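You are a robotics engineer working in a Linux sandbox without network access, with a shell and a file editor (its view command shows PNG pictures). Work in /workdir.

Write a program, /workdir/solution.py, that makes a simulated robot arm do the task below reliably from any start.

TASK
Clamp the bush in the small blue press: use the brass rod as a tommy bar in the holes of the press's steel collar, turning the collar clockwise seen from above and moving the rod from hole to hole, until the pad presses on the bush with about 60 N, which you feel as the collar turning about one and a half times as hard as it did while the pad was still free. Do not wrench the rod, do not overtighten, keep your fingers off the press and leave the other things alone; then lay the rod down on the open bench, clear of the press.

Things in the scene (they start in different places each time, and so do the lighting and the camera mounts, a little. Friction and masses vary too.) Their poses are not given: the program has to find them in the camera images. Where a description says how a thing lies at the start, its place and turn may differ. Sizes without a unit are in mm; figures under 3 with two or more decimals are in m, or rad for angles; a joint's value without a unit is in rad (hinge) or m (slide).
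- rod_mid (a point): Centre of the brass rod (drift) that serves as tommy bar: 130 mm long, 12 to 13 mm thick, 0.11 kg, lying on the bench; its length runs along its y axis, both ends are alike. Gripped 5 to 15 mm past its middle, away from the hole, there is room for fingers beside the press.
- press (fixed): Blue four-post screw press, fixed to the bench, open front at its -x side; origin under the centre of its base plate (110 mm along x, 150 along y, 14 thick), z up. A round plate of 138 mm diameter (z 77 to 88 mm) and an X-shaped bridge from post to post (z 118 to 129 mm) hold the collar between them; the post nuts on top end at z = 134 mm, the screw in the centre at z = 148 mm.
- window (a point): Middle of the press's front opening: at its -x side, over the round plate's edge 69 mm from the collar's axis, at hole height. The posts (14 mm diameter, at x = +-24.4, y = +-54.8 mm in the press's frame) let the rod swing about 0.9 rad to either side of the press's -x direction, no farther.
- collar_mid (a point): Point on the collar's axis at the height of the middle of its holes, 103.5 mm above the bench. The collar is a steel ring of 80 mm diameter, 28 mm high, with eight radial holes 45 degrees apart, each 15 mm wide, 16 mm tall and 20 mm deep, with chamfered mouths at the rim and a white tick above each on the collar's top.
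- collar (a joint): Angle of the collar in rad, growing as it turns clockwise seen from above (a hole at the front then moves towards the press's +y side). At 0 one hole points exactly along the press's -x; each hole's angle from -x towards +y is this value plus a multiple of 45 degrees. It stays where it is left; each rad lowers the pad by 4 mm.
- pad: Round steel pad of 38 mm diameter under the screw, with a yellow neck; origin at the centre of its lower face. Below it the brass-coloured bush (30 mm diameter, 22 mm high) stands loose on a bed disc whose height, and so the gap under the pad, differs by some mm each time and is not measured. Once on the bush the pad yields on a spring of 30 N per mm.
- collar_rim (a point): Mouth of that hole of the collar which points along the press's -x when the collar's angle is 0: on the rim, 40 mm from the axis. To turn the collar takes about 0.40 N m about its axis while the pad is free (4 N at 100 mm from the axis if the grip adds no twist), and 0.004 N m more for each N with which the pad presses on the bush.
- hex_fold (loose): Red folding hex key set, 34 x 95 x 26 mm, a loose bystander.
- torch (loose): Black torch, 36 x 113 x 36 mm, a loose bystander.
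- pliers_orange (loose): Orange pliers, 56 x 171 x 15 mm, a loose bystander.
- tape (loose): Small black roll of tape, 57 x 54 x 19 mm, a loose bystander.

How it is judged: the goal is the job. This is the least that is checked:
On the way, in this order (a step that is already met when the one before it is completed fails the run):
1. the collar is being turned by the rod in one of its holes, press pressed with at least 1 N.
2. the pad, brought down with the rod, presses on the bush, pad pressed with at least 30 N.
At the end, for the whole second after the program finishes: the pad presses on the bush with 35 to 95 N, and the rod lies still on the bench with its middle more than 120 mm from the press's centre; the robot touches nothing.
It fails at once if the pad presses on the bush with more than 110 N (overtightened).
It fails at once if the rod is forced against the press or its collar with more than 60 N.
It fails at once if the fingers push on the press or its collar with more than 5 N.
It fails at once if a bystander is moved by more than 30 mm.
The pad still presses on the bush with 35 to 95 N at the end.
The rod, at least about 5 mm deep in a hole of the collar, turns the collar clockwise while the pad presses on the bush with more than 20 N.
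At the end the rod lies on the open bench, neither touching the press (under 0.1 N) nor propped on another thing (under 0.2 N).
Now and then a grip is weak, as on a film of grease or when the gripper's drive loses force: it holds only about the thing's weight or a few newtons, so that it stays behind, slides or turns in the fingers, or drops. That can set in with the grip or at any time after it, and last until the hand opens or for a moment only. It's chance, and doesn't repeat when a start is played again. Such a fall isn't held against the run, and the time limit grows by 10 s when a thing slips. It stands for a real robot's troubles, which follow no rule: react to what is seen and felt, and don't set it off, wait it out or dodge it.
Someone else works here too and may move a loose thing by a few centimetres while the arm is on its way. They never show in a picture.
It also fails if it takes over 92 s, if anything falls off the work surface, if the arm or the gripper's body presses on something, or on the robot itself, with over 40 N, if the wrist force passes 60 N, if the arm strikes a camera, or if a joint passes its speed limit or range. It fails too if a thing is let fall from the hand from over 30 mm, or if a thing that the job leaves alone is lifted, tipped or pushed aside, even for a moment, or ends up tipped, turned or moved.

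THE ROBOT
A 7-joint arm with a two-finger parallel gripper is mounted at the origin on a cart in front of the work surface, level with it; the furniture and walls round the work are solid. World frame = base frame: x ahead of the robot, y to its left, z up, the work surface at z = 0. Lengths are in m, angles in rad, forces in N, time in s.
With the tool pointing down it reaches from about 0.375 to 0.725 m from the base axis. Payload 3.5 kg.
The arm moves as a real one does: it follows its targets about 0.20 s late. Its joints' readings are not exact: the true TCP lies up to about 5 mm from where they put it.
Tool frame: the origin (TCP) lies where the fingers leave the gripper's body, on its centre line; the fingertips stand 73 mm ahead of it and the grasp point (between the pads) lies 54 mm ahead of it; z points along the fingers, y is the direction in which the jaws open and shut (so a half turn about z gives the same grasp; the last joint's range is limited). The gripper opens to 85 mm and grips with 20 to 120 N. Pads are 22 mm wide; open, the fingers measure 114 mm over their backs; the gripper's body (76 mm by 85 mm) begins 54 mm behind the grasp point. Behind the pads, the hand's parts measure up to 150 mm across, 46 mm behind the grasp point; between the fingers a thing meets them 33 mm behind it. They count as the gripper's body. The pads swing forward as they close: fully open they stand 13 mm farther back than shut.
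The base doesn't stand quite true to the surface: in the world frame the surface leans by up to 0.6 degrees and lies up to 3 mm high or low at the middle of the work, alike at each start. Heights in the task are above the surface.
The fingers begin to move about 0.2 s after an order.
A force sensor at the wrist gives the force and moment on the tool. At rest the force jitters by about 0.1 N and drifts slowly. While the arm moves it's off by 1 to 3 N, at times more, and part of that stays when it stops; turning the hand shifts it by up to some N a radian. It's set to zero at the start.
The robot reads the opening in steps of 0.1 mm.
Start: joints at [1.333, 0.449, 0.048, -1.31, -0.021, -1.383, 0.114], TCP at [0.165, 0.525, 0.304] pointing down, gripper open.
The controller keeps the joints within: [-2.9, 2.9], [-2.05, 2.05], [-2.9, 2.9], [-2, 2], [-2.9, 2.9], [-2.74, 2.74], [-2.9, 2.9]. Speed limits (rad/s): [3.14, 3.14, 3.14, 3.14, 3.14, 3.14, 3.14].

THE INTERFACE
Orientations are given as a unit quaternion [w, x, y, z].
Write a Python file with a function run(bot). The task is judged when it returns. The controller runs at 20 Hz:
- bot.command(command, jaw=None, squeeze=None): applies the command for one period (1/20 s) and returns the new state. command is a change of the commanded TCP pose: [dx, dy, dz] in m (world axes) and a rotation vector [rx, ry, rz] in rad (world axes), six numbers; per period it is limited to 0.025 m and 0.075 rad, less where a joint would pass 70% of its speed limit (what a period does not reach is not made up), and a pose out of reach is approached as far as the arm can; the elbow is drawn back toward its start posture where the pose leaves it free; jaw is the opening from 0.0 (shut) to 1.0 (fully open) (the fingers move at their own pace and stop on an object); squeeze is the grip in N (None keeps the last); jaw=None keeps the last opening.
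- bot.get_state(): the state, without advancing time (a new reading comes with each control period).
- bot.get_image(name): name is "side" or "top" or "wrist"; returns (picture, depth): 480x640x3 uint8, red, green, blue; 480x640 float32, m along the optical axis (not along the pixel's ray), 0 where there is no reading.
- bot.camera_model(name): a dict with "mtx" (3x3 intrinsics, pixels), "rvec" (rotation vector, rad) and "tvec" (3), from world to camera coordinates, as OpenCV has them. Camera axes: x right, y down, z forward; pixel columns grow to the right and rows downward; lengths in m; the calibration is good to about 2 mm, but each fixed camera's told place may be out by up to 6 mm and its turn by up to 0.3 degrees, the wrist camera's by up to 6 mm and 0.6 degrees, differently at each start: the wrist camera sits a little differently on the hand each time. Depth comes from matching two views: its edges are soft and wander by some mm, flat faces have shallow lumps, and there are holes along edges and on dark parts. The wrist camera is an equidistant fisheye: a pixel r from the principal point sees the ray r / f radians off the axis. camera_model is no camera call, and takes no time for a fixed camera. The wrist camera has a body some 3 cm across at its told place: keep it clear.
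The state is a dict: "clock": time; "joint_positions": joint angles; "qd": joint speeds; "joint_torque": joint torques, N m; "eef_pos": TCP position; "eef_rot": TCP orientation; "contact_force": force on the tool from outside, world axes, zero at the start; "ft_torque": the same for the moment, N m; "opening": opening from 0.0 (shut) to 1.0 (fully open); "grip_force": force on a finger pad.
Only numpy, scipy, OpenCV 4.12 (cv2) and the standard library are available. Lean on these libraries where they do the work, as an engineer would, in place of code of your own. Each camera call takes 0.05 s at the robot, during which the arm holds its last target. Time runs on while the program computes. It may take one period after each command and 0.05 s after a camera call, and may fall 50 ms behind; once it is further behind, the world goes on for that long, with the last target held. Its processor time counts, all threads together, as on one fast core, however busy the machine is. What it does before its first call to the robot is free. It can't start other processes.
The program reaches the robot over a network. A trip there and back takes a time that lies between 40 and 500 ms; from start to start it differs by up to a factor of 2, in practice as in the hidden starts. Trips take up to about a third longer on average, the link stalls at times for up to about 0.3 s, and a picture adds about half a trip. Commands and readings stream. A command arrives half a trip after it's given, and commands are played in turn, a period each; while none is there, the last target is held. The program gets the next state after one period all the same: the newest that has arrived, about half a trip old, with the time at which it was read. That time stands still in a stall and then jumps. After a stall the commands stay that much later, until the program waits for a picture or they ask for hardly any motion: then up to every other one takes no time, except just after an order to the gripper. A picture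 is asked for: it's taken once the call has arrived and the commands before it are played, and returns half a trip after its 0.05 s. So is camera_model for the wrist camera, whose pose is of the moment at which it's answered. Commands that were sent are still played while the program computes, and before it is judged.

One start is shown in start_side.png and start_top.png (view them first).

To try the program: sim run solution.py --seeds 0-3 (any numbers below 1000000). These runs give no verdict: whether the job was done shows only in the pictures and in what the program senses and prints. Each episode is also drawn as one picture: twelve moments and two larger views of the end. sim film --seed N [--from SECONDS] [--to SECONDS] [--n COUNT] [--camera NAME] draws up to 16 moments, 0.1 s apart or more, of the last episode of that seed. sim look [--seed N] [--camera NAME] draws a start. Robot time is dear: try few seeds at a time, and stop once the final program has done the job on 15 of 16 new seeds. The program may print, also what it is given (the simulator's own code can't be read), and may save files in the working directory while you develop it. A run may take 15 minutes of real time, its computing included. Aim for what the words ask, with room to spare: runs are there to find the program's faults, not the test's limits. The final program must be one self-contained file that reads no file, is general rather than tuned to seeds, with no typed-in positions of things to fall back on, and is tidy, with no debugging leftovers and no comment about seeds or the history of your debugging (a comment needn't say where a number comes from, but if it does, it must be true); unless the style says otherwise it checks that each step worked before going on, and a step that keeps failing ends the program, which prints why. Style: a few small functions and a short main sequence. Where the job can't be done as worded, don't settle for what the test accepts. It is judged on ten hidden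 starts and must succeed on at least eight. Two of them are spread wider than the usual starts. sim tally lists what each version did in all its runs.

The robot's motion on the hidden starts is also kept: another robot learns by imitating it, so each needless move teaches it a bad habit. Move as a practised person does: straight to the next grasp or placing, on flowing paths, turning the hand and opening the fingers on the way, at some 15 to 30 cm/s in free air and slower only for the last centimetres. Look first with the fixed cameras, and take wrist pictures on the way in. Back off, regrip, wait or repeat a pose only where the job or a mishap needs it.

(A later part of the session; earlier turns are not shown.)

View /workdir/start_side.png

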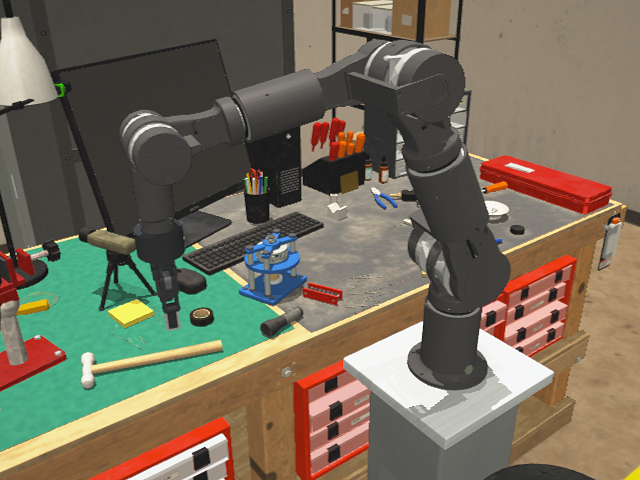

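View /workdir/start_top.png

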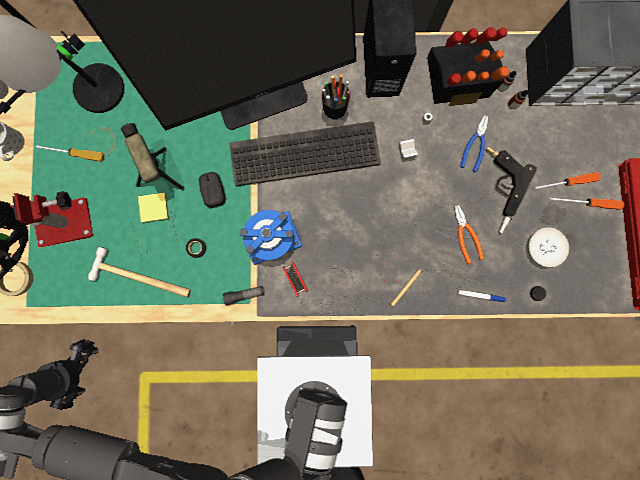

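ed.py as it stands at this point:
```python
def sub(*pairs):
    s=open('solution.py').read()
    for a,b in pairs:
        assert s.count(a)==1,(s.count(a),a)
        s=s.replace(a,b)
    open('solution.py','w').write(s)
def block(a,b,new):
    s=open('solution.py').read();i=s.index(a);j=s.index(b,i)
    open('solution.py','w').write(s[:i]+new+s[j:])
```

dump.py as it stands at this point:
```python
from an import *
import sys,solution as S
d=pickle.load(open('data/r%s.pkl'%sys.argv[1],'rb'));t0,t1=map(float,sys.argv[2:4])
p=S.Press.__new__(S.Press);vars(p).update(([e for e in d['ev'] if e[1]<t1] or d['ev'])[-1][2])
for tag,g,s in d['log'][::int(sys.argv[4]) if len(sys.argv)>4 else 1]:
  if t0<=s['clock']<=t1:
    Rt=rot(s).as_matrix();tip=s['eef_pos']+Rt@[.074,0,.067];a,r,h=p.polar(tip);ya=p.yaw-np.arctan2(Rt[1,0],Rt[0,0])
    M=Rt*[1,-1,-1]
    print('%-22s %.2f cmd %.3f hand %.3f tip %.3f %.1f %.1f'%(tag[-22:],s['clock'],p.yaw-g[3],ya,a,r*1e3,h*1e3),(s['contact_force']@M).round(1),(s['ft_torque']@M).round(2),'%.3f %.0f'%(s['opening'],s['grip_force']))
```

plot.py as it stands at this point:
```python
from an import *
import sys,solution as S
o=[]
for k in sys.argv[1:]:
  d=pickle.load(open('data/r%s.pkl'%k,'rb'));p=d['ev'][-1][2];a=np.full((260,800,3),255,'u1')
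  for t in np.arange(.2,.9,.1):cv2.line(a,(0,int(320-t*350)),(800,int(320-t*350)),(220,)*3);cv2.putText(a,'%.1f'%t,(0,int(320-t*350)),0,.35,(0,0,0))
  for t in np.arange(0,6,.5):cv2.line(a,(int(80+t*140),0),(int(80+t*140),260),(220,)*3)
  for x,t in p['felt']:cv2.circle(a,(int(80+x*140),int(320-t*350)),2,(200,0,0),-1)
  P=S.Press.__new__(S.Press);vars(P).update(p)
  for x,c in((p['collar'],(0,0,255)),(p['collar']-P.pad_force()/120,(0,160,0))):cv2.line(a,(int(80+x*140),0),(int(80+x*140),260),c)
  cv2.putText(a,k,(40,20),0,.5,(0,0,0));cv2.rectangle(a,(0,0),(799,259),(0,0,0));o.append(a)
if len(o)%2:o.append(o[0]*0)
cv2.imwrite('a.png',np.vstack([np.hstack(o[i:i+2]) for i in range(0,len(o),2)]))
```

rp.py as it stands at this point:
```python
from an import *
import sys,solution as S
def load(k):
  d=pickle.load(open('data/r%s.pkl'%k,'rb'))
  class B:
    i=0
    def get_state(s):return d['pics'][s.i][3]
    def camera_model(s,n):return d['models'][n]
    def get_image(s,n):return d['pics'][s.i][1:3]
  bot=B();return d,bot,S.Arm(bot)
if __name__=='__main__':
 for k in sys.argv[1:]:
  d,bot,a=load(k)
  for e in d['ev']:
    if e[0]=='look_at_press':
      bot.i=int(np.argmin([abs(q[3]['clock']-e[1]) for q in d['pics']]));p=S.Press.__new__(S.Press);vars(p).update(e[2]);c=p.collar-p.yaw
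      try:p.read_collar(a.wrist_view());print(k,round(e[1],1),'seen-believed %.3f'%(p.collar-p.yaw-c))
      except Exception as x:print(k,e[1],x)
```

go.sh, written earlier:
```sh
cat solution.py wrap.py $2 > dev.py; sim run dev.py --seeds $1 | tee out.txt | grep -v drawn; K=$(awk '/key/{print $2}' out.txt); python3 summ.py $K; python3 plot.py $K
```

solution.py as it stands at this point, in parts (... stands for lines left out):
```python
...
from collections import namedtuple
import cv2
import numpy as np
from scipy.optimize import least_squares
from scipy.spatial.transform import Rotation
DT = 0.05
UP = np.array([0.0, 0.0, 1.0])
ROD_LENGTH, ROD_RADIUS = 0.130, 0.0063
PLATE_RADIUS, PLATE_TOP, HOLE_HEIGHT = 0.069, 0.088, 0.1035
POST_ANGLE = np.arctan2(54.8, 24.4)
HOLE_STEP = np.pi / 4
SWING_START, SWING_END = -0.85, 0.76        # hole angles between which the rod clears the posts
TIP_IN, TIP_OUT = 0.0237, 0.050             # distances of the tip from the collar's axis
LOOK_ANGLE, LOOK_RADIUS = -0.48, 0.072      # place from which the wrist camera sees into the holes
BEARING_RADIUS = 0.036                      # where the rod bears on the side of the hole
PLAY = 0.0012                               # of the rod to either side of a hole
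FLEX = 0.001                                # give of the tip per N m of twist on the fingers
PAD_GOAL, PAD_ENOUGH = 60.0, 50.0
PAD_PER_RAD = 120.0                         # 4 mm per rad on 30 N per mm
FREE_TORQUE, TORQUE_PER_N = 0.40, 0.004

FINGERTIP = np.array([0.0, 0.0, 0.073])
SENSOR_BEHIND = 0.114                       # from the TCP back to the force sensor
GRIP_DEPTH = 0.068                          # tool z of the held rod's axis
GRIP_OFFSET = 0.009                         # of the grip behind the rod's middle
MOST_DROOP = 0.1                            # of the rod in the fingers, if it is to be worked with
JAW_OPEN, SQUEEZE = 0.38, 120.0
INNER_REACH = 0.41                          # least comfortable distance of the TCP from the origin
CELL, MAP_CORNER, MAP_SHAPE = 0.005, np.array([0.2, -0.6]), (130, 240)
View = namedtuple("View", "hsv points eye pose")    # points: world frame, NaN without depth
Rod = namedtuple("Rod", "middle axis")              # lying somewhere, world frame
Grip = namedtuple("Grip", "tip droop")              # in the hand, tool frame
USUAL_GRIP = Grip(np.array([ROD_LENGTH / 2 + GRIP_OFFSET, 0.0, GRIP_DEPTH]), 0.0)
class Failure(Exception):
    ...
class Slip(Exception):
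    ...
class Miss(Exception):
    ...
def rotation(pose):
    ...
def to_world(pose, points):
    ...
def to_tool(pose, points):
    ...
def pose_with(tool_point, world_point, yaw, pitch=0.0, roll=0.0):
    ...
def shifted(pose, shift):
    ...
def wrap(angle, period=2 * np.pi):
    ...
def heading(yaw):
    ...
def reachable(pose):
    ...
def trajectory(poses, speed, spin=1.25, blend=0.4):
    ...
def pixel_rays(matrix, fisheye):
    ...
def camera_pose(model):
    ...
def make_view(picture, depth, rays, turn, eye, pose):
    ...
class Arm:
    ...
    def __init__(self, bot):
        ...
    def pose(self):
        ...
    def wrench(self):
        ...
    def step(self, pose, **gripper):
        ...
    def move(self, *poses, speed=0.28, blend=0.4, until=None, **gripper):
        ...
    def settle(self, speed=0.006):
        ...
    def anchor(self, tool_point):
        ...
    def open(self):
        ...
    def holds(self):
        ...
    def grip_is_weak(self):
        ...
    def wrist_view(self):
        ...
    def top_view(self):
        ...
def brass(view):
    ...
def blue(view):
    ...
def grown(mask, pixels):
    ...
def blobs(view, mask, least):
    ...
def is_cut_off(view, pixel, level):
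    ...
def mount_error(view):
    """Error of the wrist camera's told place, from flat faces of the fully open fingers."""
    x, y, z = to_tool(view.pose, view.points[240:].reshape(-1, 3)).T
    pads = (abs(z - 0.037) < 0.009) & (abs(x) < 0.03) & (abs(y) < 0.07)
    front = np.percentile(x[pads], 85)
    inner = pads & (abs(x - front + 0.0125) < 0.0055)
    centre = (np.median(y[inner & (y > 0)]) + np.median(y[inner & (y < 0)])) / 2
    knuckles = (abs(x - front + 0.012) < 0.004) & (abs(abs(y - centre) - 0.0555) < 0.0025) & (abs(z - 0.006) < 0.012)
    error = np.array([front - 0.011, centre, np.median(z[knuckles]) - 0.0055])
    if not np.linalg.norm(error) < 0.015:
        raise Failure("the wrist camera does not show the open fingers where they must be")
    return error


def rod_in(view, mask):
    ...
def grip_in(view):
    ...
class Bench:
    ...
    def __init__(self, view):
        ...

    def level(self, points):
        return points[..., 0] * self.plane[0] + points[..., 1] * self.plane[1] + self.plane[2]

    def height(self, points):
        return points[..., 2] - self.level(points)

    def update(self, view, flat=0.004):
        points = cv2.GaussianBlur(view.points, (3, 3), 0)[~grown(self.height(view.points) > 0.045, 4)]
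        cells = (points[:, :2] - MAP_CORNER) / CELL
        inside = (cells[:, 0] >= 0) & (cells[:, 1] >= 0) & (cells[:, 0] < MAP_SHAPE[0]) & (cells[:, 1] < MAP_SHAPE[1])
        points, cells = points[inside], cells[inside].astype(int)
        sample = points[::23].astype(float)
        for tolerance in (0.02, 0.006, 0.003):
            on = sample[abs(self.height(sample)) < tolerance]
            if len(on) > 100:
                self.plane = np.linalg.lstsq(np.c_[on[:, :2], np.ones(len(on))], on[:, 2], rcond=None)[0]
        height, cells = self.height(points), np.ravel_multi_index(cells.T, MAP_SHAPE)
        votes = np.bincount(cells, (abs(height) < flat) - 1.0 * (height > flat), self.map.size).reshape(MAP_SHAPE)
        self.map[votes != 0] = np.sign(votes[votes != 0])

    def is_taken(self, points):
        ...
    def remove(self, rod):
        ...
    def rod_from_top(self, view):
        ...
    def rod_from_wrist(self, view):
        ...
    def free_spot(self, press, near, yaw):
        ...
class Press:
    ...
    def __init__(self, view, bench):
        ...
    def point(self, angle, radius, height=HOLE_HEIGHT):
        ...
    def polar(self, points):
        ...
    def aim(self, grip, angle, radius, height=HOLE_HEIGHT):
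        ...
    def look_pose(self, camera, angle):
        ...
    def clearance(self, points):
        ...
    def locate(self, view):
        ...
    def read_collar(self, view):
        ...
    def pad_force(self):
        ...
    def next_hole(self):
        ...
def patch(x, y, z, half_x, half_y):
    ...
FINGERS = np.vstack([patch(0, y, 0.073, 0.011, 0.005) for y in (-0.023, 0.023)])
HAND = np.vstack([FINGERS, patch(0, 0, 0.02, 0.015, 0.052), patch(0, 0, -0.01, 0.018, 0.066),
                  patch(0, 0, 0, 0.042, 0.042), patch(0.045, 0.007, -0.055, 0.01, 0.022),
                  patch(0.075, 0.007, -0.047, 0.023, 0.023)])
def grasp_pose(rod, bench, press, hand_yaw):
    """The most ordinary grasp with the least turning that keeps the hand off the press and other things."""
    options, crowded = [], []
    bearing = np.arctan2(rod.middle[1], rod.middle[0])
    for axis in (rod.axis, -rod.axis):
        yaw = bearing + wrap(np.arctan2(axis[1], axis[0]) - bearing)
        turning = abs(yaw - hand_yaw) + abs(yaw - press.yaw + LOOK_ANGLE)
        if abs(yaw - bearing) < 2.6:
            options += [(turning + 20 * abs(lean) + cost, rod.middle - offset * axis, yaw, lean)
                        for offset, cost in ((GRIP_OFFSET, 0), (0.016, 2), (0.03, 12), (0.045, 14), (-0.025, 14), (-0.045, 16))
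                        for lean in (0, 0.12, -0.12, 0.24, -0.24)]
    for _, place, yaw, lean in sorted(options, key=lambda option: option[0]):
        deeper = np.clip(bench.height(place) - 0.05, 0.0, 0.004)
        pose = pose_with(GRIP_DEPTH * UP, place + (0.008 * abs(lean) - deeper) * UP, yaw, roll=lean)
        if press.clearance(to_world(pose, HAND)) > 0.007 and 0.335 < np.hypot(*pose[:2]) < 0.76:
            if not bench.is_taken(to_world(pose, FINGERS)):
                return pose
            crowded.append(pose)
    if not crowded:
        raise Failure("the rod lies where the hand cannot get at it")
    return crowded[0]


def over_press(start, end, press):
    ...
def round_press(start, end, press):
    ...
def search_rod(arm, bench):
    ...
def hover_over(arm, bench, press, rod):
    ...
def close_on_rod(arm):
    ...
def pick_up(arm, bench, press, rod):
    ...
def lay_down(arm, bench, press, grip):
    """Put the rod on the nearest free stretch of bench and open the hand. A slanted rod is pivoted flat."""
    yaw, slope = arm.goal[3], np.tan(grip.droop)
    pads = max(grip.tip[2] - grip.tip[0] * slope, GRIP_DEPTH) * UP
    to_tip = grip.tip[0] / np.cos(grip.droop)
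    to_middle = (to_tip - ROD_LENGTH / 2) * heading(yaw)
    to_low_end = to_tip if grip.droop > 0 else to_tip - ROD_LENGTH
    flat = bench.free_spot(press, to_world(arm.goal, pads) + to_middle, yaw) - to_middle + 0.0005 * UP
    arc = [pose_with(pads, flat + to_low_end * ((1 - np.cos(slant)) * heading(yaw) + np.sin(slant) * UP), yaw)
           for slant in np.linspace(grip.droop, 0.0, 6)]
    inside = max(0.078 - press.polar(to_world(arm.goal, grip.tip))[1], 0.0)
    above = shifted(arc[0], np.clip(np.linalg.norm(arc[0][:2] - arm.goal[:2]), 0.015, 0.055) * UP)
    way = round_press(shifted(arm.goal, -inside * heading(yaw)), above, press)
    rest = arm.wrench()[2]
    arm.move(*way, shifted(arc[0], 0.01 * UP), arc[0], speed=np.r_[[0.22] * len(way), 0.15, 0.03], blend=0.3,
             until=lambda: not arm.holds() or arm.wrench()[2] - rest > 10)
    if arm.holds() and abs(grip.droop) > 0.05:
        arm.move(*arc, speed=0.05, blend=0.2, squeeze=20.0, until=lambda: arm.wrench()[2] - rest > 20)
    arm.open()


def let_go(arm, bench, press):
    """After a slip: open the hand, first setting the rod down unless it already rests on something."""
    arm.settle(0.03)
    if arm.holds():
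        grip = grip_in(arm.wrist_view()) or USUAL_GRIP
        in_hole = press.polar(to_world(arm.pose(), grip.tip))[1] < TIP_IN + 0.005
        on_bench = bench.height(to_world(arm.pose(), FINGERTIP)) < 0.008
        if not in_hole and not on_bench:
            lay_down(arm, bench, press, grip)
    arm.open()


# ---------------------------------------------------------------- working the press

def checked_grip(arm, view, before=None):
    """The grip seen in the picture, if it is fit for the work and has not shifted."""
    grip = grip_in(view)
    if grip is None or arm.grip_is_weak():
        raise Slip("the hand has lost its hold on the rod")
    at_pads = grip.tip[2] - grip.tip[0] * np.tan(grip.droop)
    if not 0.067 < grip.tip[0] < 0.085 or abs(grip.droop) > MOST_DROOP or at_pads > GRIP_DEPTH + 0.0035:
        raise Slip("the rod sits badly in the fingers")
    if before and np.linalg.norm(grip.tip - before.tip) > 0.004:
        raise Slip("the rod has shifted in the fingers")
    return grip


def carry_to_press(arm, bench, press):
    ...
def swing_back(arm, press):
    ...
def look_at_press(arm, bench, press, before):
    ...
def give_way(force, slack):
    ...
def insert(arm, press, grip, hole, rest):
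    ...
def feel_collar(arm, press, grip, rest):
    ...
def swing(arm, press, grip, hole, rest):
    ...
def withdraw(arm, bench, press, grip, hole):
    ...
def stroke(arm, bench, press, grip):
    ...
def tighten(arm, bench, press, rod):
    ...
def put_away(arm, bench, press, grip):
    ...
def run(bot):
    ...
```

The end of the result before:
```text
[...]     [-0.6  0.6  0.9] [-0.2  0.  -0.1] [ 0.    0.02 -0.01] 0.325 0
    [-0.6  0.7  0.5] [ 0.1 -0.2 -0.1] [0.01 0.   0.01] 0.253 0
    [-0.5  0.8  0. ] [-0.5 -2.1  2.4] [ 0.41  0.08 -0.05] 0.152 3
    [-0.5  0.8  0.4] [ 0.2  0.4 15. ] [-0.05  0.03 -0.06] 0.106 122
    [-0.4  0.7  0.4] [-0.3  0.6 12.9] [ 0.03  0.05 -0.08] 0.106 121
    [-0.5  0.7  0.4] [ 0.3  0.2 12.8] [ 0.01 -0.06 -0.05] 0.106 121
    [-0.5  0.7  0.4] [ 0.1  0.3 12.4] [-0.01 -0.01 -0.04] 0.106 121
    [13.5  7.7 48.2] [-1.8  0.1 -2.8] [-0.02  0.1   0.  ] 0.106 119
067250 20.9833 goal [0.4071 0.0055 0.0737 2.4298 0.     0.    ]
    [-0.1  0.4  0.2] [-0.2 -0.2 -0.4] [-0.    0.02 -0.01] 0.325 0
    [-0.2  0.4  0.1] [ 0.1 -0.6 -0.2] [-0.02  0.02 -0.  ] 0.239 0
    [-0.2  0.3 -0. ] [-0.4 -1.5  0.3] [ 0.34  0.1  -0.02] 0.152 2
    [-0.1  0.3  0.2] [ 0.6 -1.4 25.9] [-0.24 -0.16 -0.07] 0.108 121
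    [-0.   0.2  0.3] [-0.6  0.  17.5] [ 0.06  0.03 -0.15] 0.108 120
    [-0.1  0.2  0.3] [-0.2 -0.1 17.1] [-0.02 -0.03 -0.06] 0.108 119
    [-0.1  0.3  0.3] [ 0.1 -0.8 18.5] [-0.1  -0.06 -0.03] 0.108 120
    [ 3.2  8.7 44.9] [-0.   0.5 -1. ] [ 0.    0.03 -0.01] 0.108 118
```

```bash
cd /workdir; python3 - <<'E'
from ed import *
sub(("np.median(z[knuckles]) - 0.0055","np.median(z[knuckles]) - 0.0075"),("SENSOR_BEHIND = 0.114","SENSOR_BEHIND = 0.112"),
("at_pads > GRIP_DEPTH + 0.0035:","at_pads > FINGERTIP[2]:"),("(0.008 * abs(lean) - deeper)","(0.006 * abs(lean) - deeper)"),
('''        cells = (points[:, :2] - MAP_CORNER) / CELL
''','''        if view.pose is not None:
            x, y, z = to_tool(view.pose, points).T
            points = points[(abs(x) > 0.035) | (abs(y) > 0.045) | (z > 0.085)]
        cells = (points[:, :2] - MAP_CORNER) / CELL
'''),
('''    def update(self, view, flat=0.004):
''','''    def update(self, view, flat=0.004):
        """Take in a picture, leaving out the fingers and the smeared edges of high things."""
'''),
('''    arm.move(*way, shifted(arc[0], 0.01 * UP), arc[0], speed=np.r_[[0.22] * len(way), 0.15, 0.03], blend=0.3,
             until=lambda: not arm.holds() or arm.wrench()[2] - rest > 10)
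    if arm.holds() and abs(grip.droop) > 0.05:
''','''    touched = arm.move(*way, shifted(arc[0], 0.01 * UP), arc[0], speed=np.r_[[0.22] * len(way), 0.15, 0.03],
                       blend=0.3, until=lambda: not arm.holds() or arm.wrench()[2] - rest > 10)
    if arm.holds() and (touched or abs(grip.droop) > 0.05):
'''))
block("def let_go(","# ---------------------------------------------------------------- working",'''def let_go(arm, bench, press):
    """After a slip: get the rod out of the collar, set it down and open the hand."""
    for _ in range(4):
        arm.settle(0.03)
        if not arm.holds() or bench.height(to_world(arm.pose(), FINGERTIP)) < 0.008:
            break
        grip = grip_in(arm.wrist_view()) or USUAL_GRIP
        inside = TIP_OUT - press.polar(to_world(arm.pose(), grip.tip))[1]
        if inside < 0.007:
            lay_down(arm, bench, press, grip)
            break
        back = -heading(arm.goal[3]) + np.clip(grip.droop, -0.3, 0.3) * UP
        arm.move(shifted(arm.goal, max(inside, 0.02) * back), speed=0.06, blend=0.2)
    arm.open()


''')
E
echo 3 > mode.txt; echo 1 > n.txt; bash go.sh 38 faults.py; echo VERB=False > quiet.py; bash go.sh 10 quiet.py;  bash go.sh 25 quiet.py; bash go.sh 40-45 quiet.py
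```

View /workdir/a.png

```text
seed 38: ran (35.31 s, 0.12 s of it while the program computed)
  peaks (forces smoothed over 0.04 s; joint_speed as a share of its limit): {'wrist_N': 17.06, 'joint_speed': 0.5}; upsets: ['rod was moved 34 mm at 2.9 s']
  printed:
    inject 10.625
    12.6 s: the hand has lost its hold on the rod.
    23.5 stroke tip [80.3  0.5 68.3] droop 0.003 | c [582.8 -12.8] b -0.5 yaw 0.119 col 1.510 pad 0
    31.0 stroke tip [80.3  0.3 68.3] droop 0.005 | c [582.5 -12.4] b -0.8 yaw 0.121 col 2.628 pad 55
    Done: the pad presses on the bush with about 55 N.
    key 153679
1 run
153679 {'other': 4, 'pick_up': 11, 'close_on': 18, 'carry': 18, 'insert': 3, 'swing': 15, 'withdraw': 16, 'let_go': 1, 'swing_back': 3, 'lay_down': 4} q4 -1.994
seed 10: ran (29.62 s, 0.06 s of it while the program computed)
  peaks (forces smoothed over 0.04 s; joint_speed as a share of its limit): {'wrist_N': 19.94, 'joint_speed': 0.51}
  printed:
    5.9 s: the grip gave way on the way to the press.
    16.8 stroke tip [73.  -0.  67.8] droop -0.009 | c [549.7  15.8] b -0.4 yaw -0.263 col 1.526 pad 0
    24.5 stroke tip [73.  -0.1 67.8] droop -0.008 | c [550.  16.] b -0.3 yaw -0.263 col 2.668 pad 55
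    Done: the pad presses on the bush with about 55 N.
    key 168562
1 run
168562 {'other': 3, 'pick_up': 2, 'close_on': 22, 'carry': 18, 'let_go': 2, 'lay_down': 3, 'insert': 4, 'swing': 16, 'withdraw': 18, 'swing_back': 3} q4 -1.958
seed 25: ran (33.39 s, 0.07 s of it while the program computed)
  peaks (forces smoothed over 0.04 s; joint_speed as a share of its limit): {'wrist_N': 30.99, 'joint_speed': 0.49}
  printed:
    6.0 s: the grip gave way on the way to the press.
    16.9 stroke tip [80.2  0.1 68.5] droop -0.010 | c [ 553.8 -152.2] b 0.4 yaw -0.396 col 1.514 pad 12
    23.6 stroke tip [80.2  0.  68.5] droop -0.009 | c [ 554.7 -151.2] b 0.3 yaw -0.387 col 2.299 pad 43
    29.0 stroke tip [80.1 -0.1 68.4] droop -0.011 | c [ 554.6 -151.4] b 0.5 yaw -0.387 col 2.407 pad 55
    Done: the pad presses on the bush with about 55 N.
    key 798348
1 run
798348 {'other': 5, 'pick_up': 2, 'close_on': 32, 'carry': 32, 'let_go': 2, 'insert': 2, 'swing': 14, 'withdraw': 15, 'swing_back': 3, 'lay_down': 2} q4 -1.996
seed 40: ran (26.57 s, 0.07 s of it while the program computed)
  peaks (forces smoothed over 0.04 s; joint_speed as a share of its limit): {'wrist_N': 17.46, 'joint_speed': 0.55}
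  printed:
    13.8 stroke tip [74.7  0.1 70.4] droop 0.023 | c [547.3  33.5] b -1.0 yaw -0.370 col 1.508 pad 0
    22.0 stroke tip [74.7 -0.1 70.4] droop 0.023 | c [547.4  35. ] b -0.9 yaw -0.347 col 2.847 pad 55
    Done: the pad presses on the bush with about 55 N.
    key 827561
seed 41: ran (26.19 s, 0.06 s of it while the program computed)
  peaks (forces smoothed over 0.04 s; joint_speed as a share of its limit): {'wrist_N': 16.46, 'joint_speed': 0.51}; upsets: ['rod was moved 15 mm at 2.6 s']
  printed:
    13.6 stroke tip [74.1  0.2 67.9] droop 0.000 | c [555.3 111.8] b -1.5 yaw 0.366 col 0.743 pad 0
    21.6 stroke tip [74.1  0.2 67.9] droop 0.001 | c [554.9 111.9] b -1.7 yaw 0.370 col 2.041 pad 55
    Done: the pad presses on the bush with about 55 N.
    key 118257
seed 42: ran (26.18 s, 0.06 s of it while the program computed)
  peaks (forces smoothed over 0.04 s; joint_speed as a share of its limit): {'wrist_N': 19.04, 'joint_speed': 0.52}
  printed:
    13.6 stroke tip [73.3  0.3 69.1] droop 0.012 | c [548.2   2. ] b -0.0 yaw -0.023 col 1.534 pad 0
    21.2 stroke tip [73.7  0.2 69.1] droop 0.013 | c [548.3   2.4] b -0.1 yaw -0.022 col 2.638 pad 56
    Done: the pad presses on the bush with about 56 N.
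    key 941919
seed 43: ran (29.22 s, 0.06 s of it while the program computed)
  peaks (forces smoothed over 0.04 s; joint_speed as a share of its limit): {'wrist_N': 27.66, 'joint_speed': 0.48}
  printed:
    9.7 s: the rod did not enter the hole.
    16.3 stroke tip [74.4  0.5 70.6] droop 0.009 | c [ 584.2 -164.3] b 0.5 yaw -0.042 col 1.518 pad 0
    24.9 stroke tip [74.7  0.5 70.6] droop 0.010 | c [ 584.3 -163.8] b 0.4 yaw -0.039 col 2.605 pad 56
    Done: the pad presses on the bush with about 56 N.
    key 297368
seed 44: ran (31.17 s, 0.17 s of it while the program computed)
  peaks (forces smoothed over 0.04 s; joint_speed as a share of its limit): {'wrist_N': 18.5, 'joint_speed': 0.54}
  printed:
    12.9 stroke tip [74.   0.4 70.5] droop 0.018 | c [492.8  94.7] b -2.0 yaw 0.410 col 0.721 pad 0
    19.1 stroke tip [74.3  0.4 70.3] droop 0.014 | c [492.   95.5] b -2.1 yaw 0.410 col 1.510 pad 0
    26.6 stroke tip [74.3  0.2 70.4] droop 0.016 | c [492.3  95.2] b -2.3 yaw 0.411 col 2.205 pad 56
    Done: the pad presses on the bush with about 56 N.
    key 314589
seed 45: ran (26.69 s, 0.06 s of it while the program computed)
  peaks (forces smoothed over 0.04 s; joint_speed as a share of its limit): {'wrist_N': 20.67, 'joint_speed': 0.54}
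  printed:
    13.9 stroke tip [72.6  0.2 68.9] droop -0.001 | c [535.9 -60.5] b -1.0 yaw -0.119 col 0.774 pad 0
    21.9 stroke tip [72.9  0.2 68.8] droop -0.001 | c [536.1 -60.3] b -1.2 yaw -0.118 col 1.834 pad 58
    Done: the pad presses on the bush with about 58 N.
    key 193784
6 run
827561 {'other': 3, 'pick_up': 2, 'close_on': 18, 'carry': 17, 'insert': 2, 'swing': 17, 'withdraw': 18, 'swing_back': 3, 'lay_down': 3} q4 -1.956
118257 {'other': 4, 'pick_up': 2, 'close_on': 12, 'carry': 11, 'insert': 3, 'swing': 16, 'withdraw': 17, 'swing_back': 4, 'lay_down': 3} q4 -1.982
941919 {'other': 3, 'pick_up': 1, 'close_on': 23, 'carry': 19, 'insert': 3, 'swing': 16, 'withdraw': 17, 'swing_back': 3, 'lay_down': 3} q4 -1.981
297368 {'other': 4, 'pick_up': 2, 'close_on': 29, 'carry': 29, 'insert': 12, 'swing_back': 15, 'swing': 15, 'withdraw': 16, 'lay_down': 3} q4 -1.990
314589 {'other': 6, 'pick_up': 2, 'close_on': 27, 'carry': 19, 'insert': 3, 'swing': 16, 'withdraw': 16, 'swing_back': 5, 'lay_down': 3} q4 -1.972
193784 {'other': 5, 'pick_up': 2, 'close_on': 27, 'carry': 21, 'insert': 3, 'swing': 17, 'withdraw': 17, 'swing_back': 3, 'lay_down': 3} q4 -1.973
```

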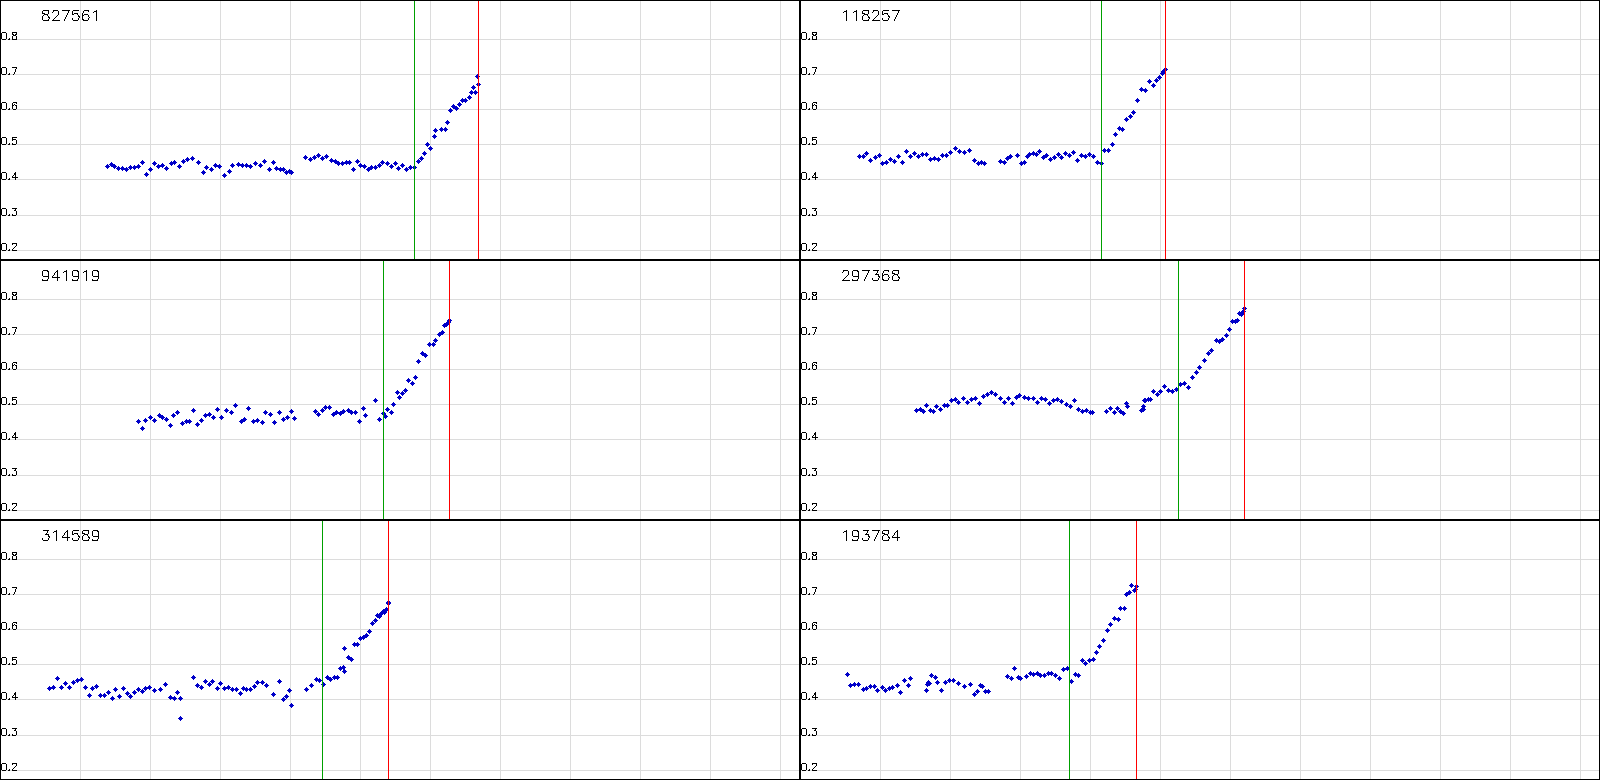

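```bash
cd /workdir; python3 dump.py 297368 8.4 10.2 2;echo;python3 dump.py 297368 19.3 23.7 3; echo; python3 dump.py 798348 19.8 22.8 3; python3 plot.py 798348 168562; python3 -c "
from rp import *
for k in '827561 941919 297368 314589 193784'.split():
  d,b,a=load(k);L=d['log']
  if k=='297368':
    for e in d['ev']:print(e[0],e[1],e[2]['centre'],e[2]['base'],e[2]['collar']-e[2]['yaw'])
  for i in range(1,len(L)):
    if 'close_on' in L[i-1][0] and 'close_on' not in L[i][0]:
      b.i=max(j for j,p in enumerate(d['pics']) if p[3]['clock']<L[i][2]['clock']);v=a.wrist_view();B=S.Bench(v);r=B.rod_from_wrist(v)
      print(k,L[i][2]['clock'],'goal',L[i-5][1],'rod z',r.middle[2].round(4),'h',B.height(r.middle).round(4),a.camera_place, d['pics'][b.i][3]['clock'],[ (l[2]['clock'],l[2]['eef_pos'][2].round(4).item()) for l in L if abs(l[2]['clock']-d['pics'][b.i][3]['clock'])<.22])
      for t,g,s in L[i-4:i+2]:
        M=rot(s).as_matrix()*[1,-1,-1];print('   ',((s['eef_pos']-L[i-5][1][:3])@M*1000).round(1),(s['contact_force']@M).round(1),(s['ft_torque']@M).round(2),round(s['opening'],3),round(s['grip_force']))
"
```

View /workdir/a.png

```text
f/stroke/insert        8.41 cmd -0.572 hand -0.553 tip -0.458 69.9 104.2 [-0.5  0.3 -0.9] [-0.02  0.03 -0.01] 0.106 116
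f/stroke/insert        8.51 cmd -0.602 hand -0.558 tip -0.454 69.3 103.8 [-0.3  0.3 -1.5] [-0.03  0.05 -0.01] 0.106 116
f/stroke/insert        8.61 cmd -0.615 hand -0.574 tip -0.463 65.3 104.8 [ 0.  -0.5 -0.8] [-0.01  0.04 -0.  ] 0.106 116
f/stroke/insert        8.71 cmd -0.616 hand -0.593 tip -0.517 58.9 107.1 [ 0.   0.6 -0.7] [-0.02  0.02 -0.  ] 0.106 116
f/stroke/insert        8.81 cmd -0.616 hand -0.605 tip -0.587 54.0 107.6 [ 0.6 -2.3 -1.6] [-0.19 -0.07 -0.  ] 0.106 116
f/stroke/insert        8.90 cmd -0.616 hand -0.608 tip -0.619 51.8 107.5 [-1.2 -0.5 -0.6] [-0.07  0.09 -0.01] 0.106 116
f/stroke/insert        9.01 cmd -0.616 hand -0.613 tip -0.615 47.6 107.3 [-0.  -0.8 -1. ] [0.   0.02 0.02] 0.106 116
f/stroke/insert        9.11 cmd -0.616 hand -0.615 tip -0.604 44.5 106.8 [ 0.1  0.7 -0.7] [-0.01  0.01 -0.01] 0.106 116
f/stroke/insert        9.21 cmd -0.616 hand -0.616 tip -0.592 41.9 106.1 [ 0.2 -0.6 -0.9] [-0.01  0.02  0.01] 0.106 116
f/stroke/insert        9.31 cmd -0.616 hand -0.617 tip -0.568 40.7 105.2 [-1.2 -0.6 -1.1] [-0.07  0.19 -0.01] 0.106 116
f/stroke/insert        9.36 cmd -0.616 hand -0.619 tip -0.558 40.7 105.1 [-3.6  0.2 -0.9] [0.04 0.54 0.03] 0.106 116
f/stroke/insert        9.51 cmd -0.616 hand -0.619 tip -0.595 40.1 105.4 [-9.9  1.6 -0.5] [0.21 1.96 0.08] 0.106 116
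stroke/insert/move     9.61 cmd -0.616 hand -0.617 tip -0.611 39.9 105.4 [-11.8   1.9  -1.3] [0.32 2.19 0.15] 0.106 116
ighten/swing_back/move 9.71 cmd -0.613 hand -0.614 tip -0.642 39.7 105.5 [-14.7   0.3  -0.4] [0.07 2.9  0.06] 0.106 116
ighten/swing_back/move 9.81 cmd -0.571 hand -0.614 tip -0.637 39.8 106.4 [-4.3 -1.3 -2.7] [-0.31  1.37 -0.13] 0.106 116
ighten/swing_back/move 9.91 cmd -0.505 hand -0.614 tip -0.609 41.9 107.7 [ 0.4 -0.1 -1.1] [-0.02  0.01 -0.01] 0.106 116
ighten/swing_back/move 10.01 cmd -0.481 hand -0.594 tip -0.572 49.7 107.0 [ 0.3 -1.8 -0.7] [-0.03  0.    0.01] 0.106 116
f/look_at_press/settle 10.11 cmd -0.480 hand -0.550 tip -0.552 58.6 106.0 [ 0.2  0.1 -0.6] [-0.03  0.07  0.01] 0.106 116

f/stroke/insert        19.32 cmd -0.825 hand -0.815 tip -0.795 47.5 106.8 [-0.1 -0.4 -1. ] [-0.02  0.01  0.  ] 0.106 117
f/stroke/insert        19.48 cmd -0.825 hand -0.823 tip -0.806 43.8 106.9 [-0.7  0.9 -1. ] [-0.01  0.02  0.01] 0.106 117
f/stroke/insert        19.62 cmd -0.825 hand -0.827 tip -0.808 40.2 106.9 [ 0.2  0.2 -0.3] [-0.01  0.04  0.  ] 0.106 117
f/stroke/insert        19.77 cmd -0.825 hand -0.827 tip -0.794 37.4 106.9 [ 0.1  0.  -1. ] [0.   0.04 0.01] 0.106 117
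f/stroke/insert        19.93 cmd -0.825 hand -0.826 tip -0.795 33.6 106.9 [-0.1 -0.  -1. ] [0.02 0.   0.01] 0.106 117
f/stroke/insert        20.07 cmd -0.825 hand -0.826 tip -0.791 29.4 106.9 [-0.6  0.4 -0.9] [0.09 0.03 0.05] 0.106 117
stroke/f/swing         20.22 cmd -0.813 hand -0.828 tip -0.782 25.3 107.0 [-0.6 -0.1 -0.8] [-0.01  0.01  0.01] 0.106 117
stroke/f/swing         20.37 cmd -0.768 hand -0.823 tip -0.777 22.7 107.1 [-0.3  0.2 -0.9] [-0.01  0.02 -0.01] 0.106 117
stroke/f/swing         20.52 cmd -0.692 hand -0.788 tip -0.744 23.9 106.4 [ 1.  -3.8 -0.4] [-0.64 -0.22 -0.21] 0.106 117
stroke/f/swing         20.68 cmd -0.610 hand -0.730 tip -0.723 26.0 107.2 [ 1.2 -8.4 -2.5] [-1.74 -0.26 -0.57] 0.106 117
stroke/f/swing         20.82 cmd -0.527 hand -0.655 tip -0.688 27.0 107.8 [ 1.7 -9.4 -2.3] [-2.04 -0.28 -0.65] 0.106 117
stroke/f/swing         20.98 cmd -0.445 hand -0.574 tip -0.618 27.2 107.8 [  3.8 -10.4  -2.5] [-1.95 -0.35 -0.59] 0.106 117
stroke/f/swing         21.12 cmd -0.362 hand -0.491 tip -0.560 27.3 107.8 [  1.2 -10.4  -2.5] [-1.88 -0.27 -0.53] 0.106 117
stroke/f/swing         21.14 cmd -0.280 hand -0.481 tip -0.552 27.3 107.8 [  0.9 -10.6  -1.6] [-1.89 -0.22 -0.55] 0.106 117
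stroke/f/swing         21.43 cmd -0.197 hand -0.370 tip -0.448 27.5 107.6 [-1.4 -7.9 -2.1] [-1.79  0.16 -0.49] 0.106 117
stroke/f/swing         21.57 cmd -0.115 hand -0.338 tip -0.433 27.5 107.6 [-1.4 -9.  -1.1] [-1.75  0.26 -0.46] 0.106 117
stroke/f/swing         21.73 cmd -0.032 hand -0.275 tip -0.379 27.6 107.4 [-3.9 -7.8 -0.5] [-1.73  0.68 -0.41] 0.106 117
stroke/f/swing         21.88 cmd 0.050 hand -0.198 tip -0.305 27.6 107.1 [ -4.4 -10.   -1.2] [-1.81  0.82 -0.45] 0.106 117
stroke/f/swing         22.02 cmd 0.132 hand -0.121 tip -0.218 27.7 106.9 [ -5.2 -10.6  -0.2] [-1.85  0.98 -0.48] 0.106 117
stroke/f/swing         22.18 cmd 0.207 hand -0.034 tip -0.127 27.0 106.6 [-6.6 -8.8  0.1] [-1.84  1.16 -0.46] 0.106 117
stroke/f/swing         22.32 cmd 0.273 hand 0.044 tip -0.044 26.4 106.7 [-9.2 -9.9  0.2] [-1.93  1.43 -0.45] 0.106 117
stroke/f/swing         22.47 cmd 0.314 hand 0.124 tip 0.042 25.6 107.5 [ -8.4 -10.2  -1.9] [-2.05  1.64 -0.45] 0.106 117
stroke/f/swing         22.61 cmd 0.335 hand 0.197 tip 0.119 25.6 107.3 [ -6.7 -11.2  -0.2] [-2.18  1.29 -0.49] 0.106 117
stroke/f/swing         22.77 cmd 0.351 hand 0.269 tip 0.198 25.7 107.1 [ -7.2 -12.6  -0.8] [-2.38  1.22 -0.55] 0.106 117
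stroke/f/swing         22.92 cmd 0.362 hand 0.312 tip 0.252 25.8 107.2 [ -5.2 -13.1  -1.4] [-2.57  1.01 -0.63] 0.106 117
stroke/f/swing         23.07 cmd 0.367 hand 0.344 tip 0.295 25.9 107.4 [ -2.9 -14.   -1.6] [-2.71  0.5  -0.7 ] 0.106 117
stroke/withdraw/move   23.23 cmd 0.351 hand 0.364 tip 0.307 26.0 107.6 [ -0.9 -13.6  -1.6] [-2.64  0.14 -0.65] 0.106 117
stroke/withdraw/move   23.38 cmd 0.318 hand 0.377 tip 0.330 26.0 107.5 [ -1.1 -14.9  -1.1] [-2.83  0.3  -0.74] 0.106 117
stroke/withdraw/move   23.52 cmd 0.286 hand 0.381 tip 0.367 25.9 107.2 [ -3.5 -16.   -0.6] [-3.12  0.71 -0.89] 0.106 118
stroke/withdraw/move   23.68 cmd 0.255 hand 0.365 tip 0.361 25.8 106.8 [ -3.6 -12.1   0.6] [-2.35  0.48 -0.68] 0.106 118

f/stroke/insert        19.87 cmd -0.079 hand -0.081 tip -0.073 44.7 104.8 [-0.6  0.6 -0.9] [-0.03 -0.01 -0.01] 0.108 118
f/stroke/insert        20.02 cmd -0.079 hand -0.081 tip -0.094 41.7 104.9 [-0.2  0.6 -1.4] [0.12 0.01 0.05] 0.108 118
f/stroke/insert        20.17 cmd -0.079 hand -0.080 tip -0.096 37.9 104.9 [-0.7  0.6 -0.4] [0.13 0.02 0.05] 0.108 118
f/stroke/insert        20.32 cmd -0.079 hand -0.079 tip -0.096 33.8 104.8 [-0.6  0.4 -1.1] [0.07 0.01 0.02] 0.108 118
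stroke/f/swing         20.47 cmd -0.068 hand -0.079 tip -0.095 30.7 104.8 [-0.2  0.4 -0.3] [ 0.02 -0.01  0.  ] 0.108 118
stroke/f/swing         20.62 cmd -0.023 hand -0.070 tip -0.098 29.3 104.8 [-0.6  0.4 -0.3] [ 0.04 -0.01  0.  ] 0.108 118
stroke/f/swing         20.77 cmd 0.054 hand -0.035 tip -0.045 29.0 104.7 [ 0.4 -3.2 -1.2] [-0.71 -0.1  -0.27] 0.108 118
stroke/f/swing         20.91 cmd 0.136 hand 0.019 tip -0.050 29.5 104.8 [-1.8 -5.6 -0.7] [-0.87  0.14 -0.31] 0.108 118
stroke/f/swing         21.07 cmd 0.219 hand 0.101 tip -0.023 29.7 104.7 [-3.2 -6.8 -0.2] [-1.18  0.48 -0.29] 0.108 118
stroke/f/swing         21.22 cmd 0.301 hand 0.182 tip 0.065 29.6 104.4 [-5.8 -7.5  0.5] [-1.28  0.77 -0.35] 0.108 118
stroke/f/swing         21.37 cmd 0.384 hand 0.265 tip 0.164 29.4 104.2 [-4.5 -8.1  0.9] [-1.49  0.78 -0.44] 0.108 118
stroke/f/swing         21.51 cmd 0.466 hand 0.344 tip 0.260 29.1 104.1 [-4.6 -8.1  0.1] [-1.6   0.66 -0.49] 0.108 118
stroke/f/swing         21.66 cmd 0.549 hand 0.427 tip 0.360 28.9 103.9 [-5.1 -9.1  0.6] [-1.72  0.55 -0.56] 0.108 118
stroke/f/swing         21.81 cmd 0.631 hand 0.508 tip 0.451 28.7 103.9 [ -4.4 -11.    1.3] [-1.77  0.58 -0.59] 0.108 118
stroke/f/swing         21.97 cmd 0.714 hand 0.594 tip 0.547 28.6 103.7 [-5.1 -9.8  1.5] [-1.92  0.71 -0.65] 0.108 119
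stroke/f/swing         22.11 cmd 0.779 hand 0.672 tip 0.633 28.5 103.7 [ -6.3 -11.6   0.7] [-2.11  0.68 -0.73] 0.108 119
stroke/f/swing         22.27 cmd 0.810 hand 0.749 tip 0.720 28.5 103.6 [ -4.  -13.5   2.1] [-2.3   0.54 -0.81] 0.108 119
stroke/f/swing         22.42 cmd 0.825 hand 0.798 tip 0.769 28.5 103.6 [ -3.6 -14.    1.4] [-2.41  0.45 -0.83] 0.108 119
stroke/withdraw/move   22.56 cmd 0.819 hand 0.824 tip 0.791 28.5 103.6 [ -2.6 -13.5   2.3] [-2.39  0.29 -0.8 ] 0.108 119
stroke/withdraw/move   22.72 cmd 0.781 hand 0.833 tip 0.800 28.5 103.6 [ -3.3 -14.7   2.7] [-2.54  0.46 -0.87] 0.108 119
827561 5.7917 goal [ 0.4347 -0.3209  0.0732  1.8831  0.      0.    ] rod z 0.0051 h 0.0056 [ 0.0758  0.0115 -0.0736] 4.3917 [(4.2, 0.1382), (4.2417, 0.138), (4.4417, 0.1371), (4.4833, 0.1372), (4.5417, 0.1374), (4.5917, 0.1371)]
    [-0.7  0.2  1.6] [-0.2 -0.1  0.1] [0.01 0.02 0.01] 0.297 0
    [-0.7  0.3  1.3] [-0.5  0.1  0.2] [ 0.    0.02 -0.01] 0.224 0
    [-0.7  0.4  1.1] [ 1.8 -1.7 17.2] [-0.41 -0.34  0.  ] 0.14 34
    [-0.7  0.2  1.3] [ 0.2  0.4 18.2] [-0.01 -0.02 -0.08] 0.109 120
    [-0.7  0.2  1.3] [ 0.4  0.2 17.2] [-0.01 -0.04 -0.06] 0.109 120
    [-0.7  0.2  1.3] [ 0.3  0.  15.8] [-0.06 -0.06 -0.01] 0.109 120
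941919 5.325 goal [ 0.4344 -0.1414  0.0731  2.1554  0.      0.    ] rod z 0.0051 h 0.0056 [ 0.0754  0.0102 -0.0684] 3.8833 [(3.7083, 0.1424), (3.7583, 0.1421), (3.925, 0.1414), (3.9833, 0.1412), (4.025, 0.1411), (4.0833, 0.1407)]
    [-0.8  0.6  0.4] [-0.2 -0.2 -0.4] [ 0.01  0.03 -0.01] 0.311 0
    [-0.7  0.6  0.2] [-0.1 -0.5 -0.6] [ 0.02  0.02 -0.01] 0.224 0
    [-0.6  0.5  0.2] [ 0.3 -0.7 17. ] [-0.22 -0.16 -0.01] 0.14 34
    [-0.6  0.5  0.4] [ 0.8 -1.3 22.9] [-0.16 -0.17 -0.04] 0.109 120
    [-0.5  0.4  0.4] [ 0.1 -0.5 19.5] [-0.02 -0.05 -0.1 ] 0.109 120
    [-0.5  0.3  0.4] [-0.1  0.2 17. ] [ 0.03  0.01 -0.12] 0.109 119
hover_over 4.4583 [ 0.5791 -0.1575] -0.0007170879471269905 -0.03417021066342091
look_at_press 8.25 [ 0.5841 -0.1637] 0.0005189995169639664 0.20809615159144573
look_at_press 10.6917 [ 0.5842 -0.1643] 0.0005394737124443131 0.2149848050907741
swing 15.1417 [ 0.5842 -0.1643] 0.0005394737124443131 1.5607990448502307
stroke 16.3333 [ 0.5842 -0.1643] 0.0005394737124443131 1.5607990448502307
look_at_press 18.375 [ 0.5843 -0.1638] 0.0003549228310585099 1.5708410850267447
swing 23.075 [ 0.5843 -0.1638] 0.0003549228310585099 2.644776401177028
stroke 24.875 [ 0.5843 -0.1638] 0.0003549228310585099 2.644776401177028
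297368 5.8583 goal [ 0.4441 -0.2037  0.0732  1.872   0.     -0.24  ] rod z 0.0057 h 0.0055 [ 0.0704  0.0079 -0.0677] 4.4583 [(4.5083, 0.134), (4.55, 0.1339), (4.6083, 0.1338), (4.6583, 0.1335)]
    [-1.1  1.5  1.8] [ 7.  13.4 24.9] [ 3.03 -1.25 -0.14] 0.326 10
    [-1.8  3.7  2.1] [ 6.6  6.3 10.2] [ 1.05 -0.73 -0.05] 0.239 3
    [-1.6  2.4  1.4] [-0.5  4.7 17.3] [1.18 0.36 0.05] 0.153 21
    [-1.7  1.7  1.5] [ 3.6 -1.4 28.1] [ 0.21 -0.59  0.03] 0.108 120
    [-1.7  1.6  1.5] [ 3.6 -0.3 28.1] [ 0.36 -0.6   0.05] 0.108 119
    [-1.7  1.6  1.5] [ 4.  -0.3 28.2] [ 0.31 -0.68  0.05] 0.108 119
314589 5.8083 goal [ 0.3853 -0.2371  0.0729  1.1442  0.      0.    ] rod z 0.0049 h 0.0055 [ 0.0749  0.0115 -0.0647] 4.4 [(4.45, 0.1331), (4.5083, 0.1333), (4.5583, 0.1333), (4.6083, 0.1328)]
    [-0.5  0.4  1.3] [-0.7 -0.4  0.3] [0.01 0.01 0.01] 0.325 0
    [-0.4  0.3  1.1] [-0.5 -0.1 -0.1] [0.   0.01 0.01] 0.239 0
    [-0.3  0.6  1. ] [ 0.4  1.8 15.9] [-0.26 -0.08  0.02] 0.14 33
    [-0.2  0.6  1.2] [ 1.4 -0.1 26.6] [-0.12 -0.28  0.  ] 0.108 121
    [-0.1  0.5  1.3] [-0.8  0.4 17.7] [ 0.02  0.02 -0.06] 0.108 120
    [0.  0.5 1.3] [-1.   0.2 15.9] [ 0.04  0.09 -0.1 ] 0.108 120
193784 5.8 goal [ 0.3563 -0.2176  0.0722 -1.1067  0.      0.    ] rod z 0.0042 h 0.0056 [ 0.0779  0.008  -0.0709] 4.4 [(4.45, 0.1318), (4.4917, 0.132), (4.5417, 0.1322), (4.6, 0.132)]
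    [ 0.1 -0.5  1.4] [0.2 0.  0.1] [ 0.   -0.01 -0.01] 0.351 0
    [ 0.2 -0.6  1.1] [-0.1 -0.2  0.1] [ 0.   -0.01 -0.  ] 0.253 0
    [ 0.2 -0.6  1. ] [ 0.1 -0.3  0.2] [ 0.08 -0.   -0.01] 0.181 0
    [ 0.2 -0.6  1.2] [-0.5  0.3 26.8] [0.41 0.1  0.01] 0.112 113
    [ 0.2 -0.5  1.3] [ 0.  -0.1 20.9] [ 0.15  0.04 -0.03] 0.109 119
    [ 0.1 -0.4  1.3] [ 0.4 -1.1 16.6] [-0.08 -0.05 -0.12] 0.109 119
```

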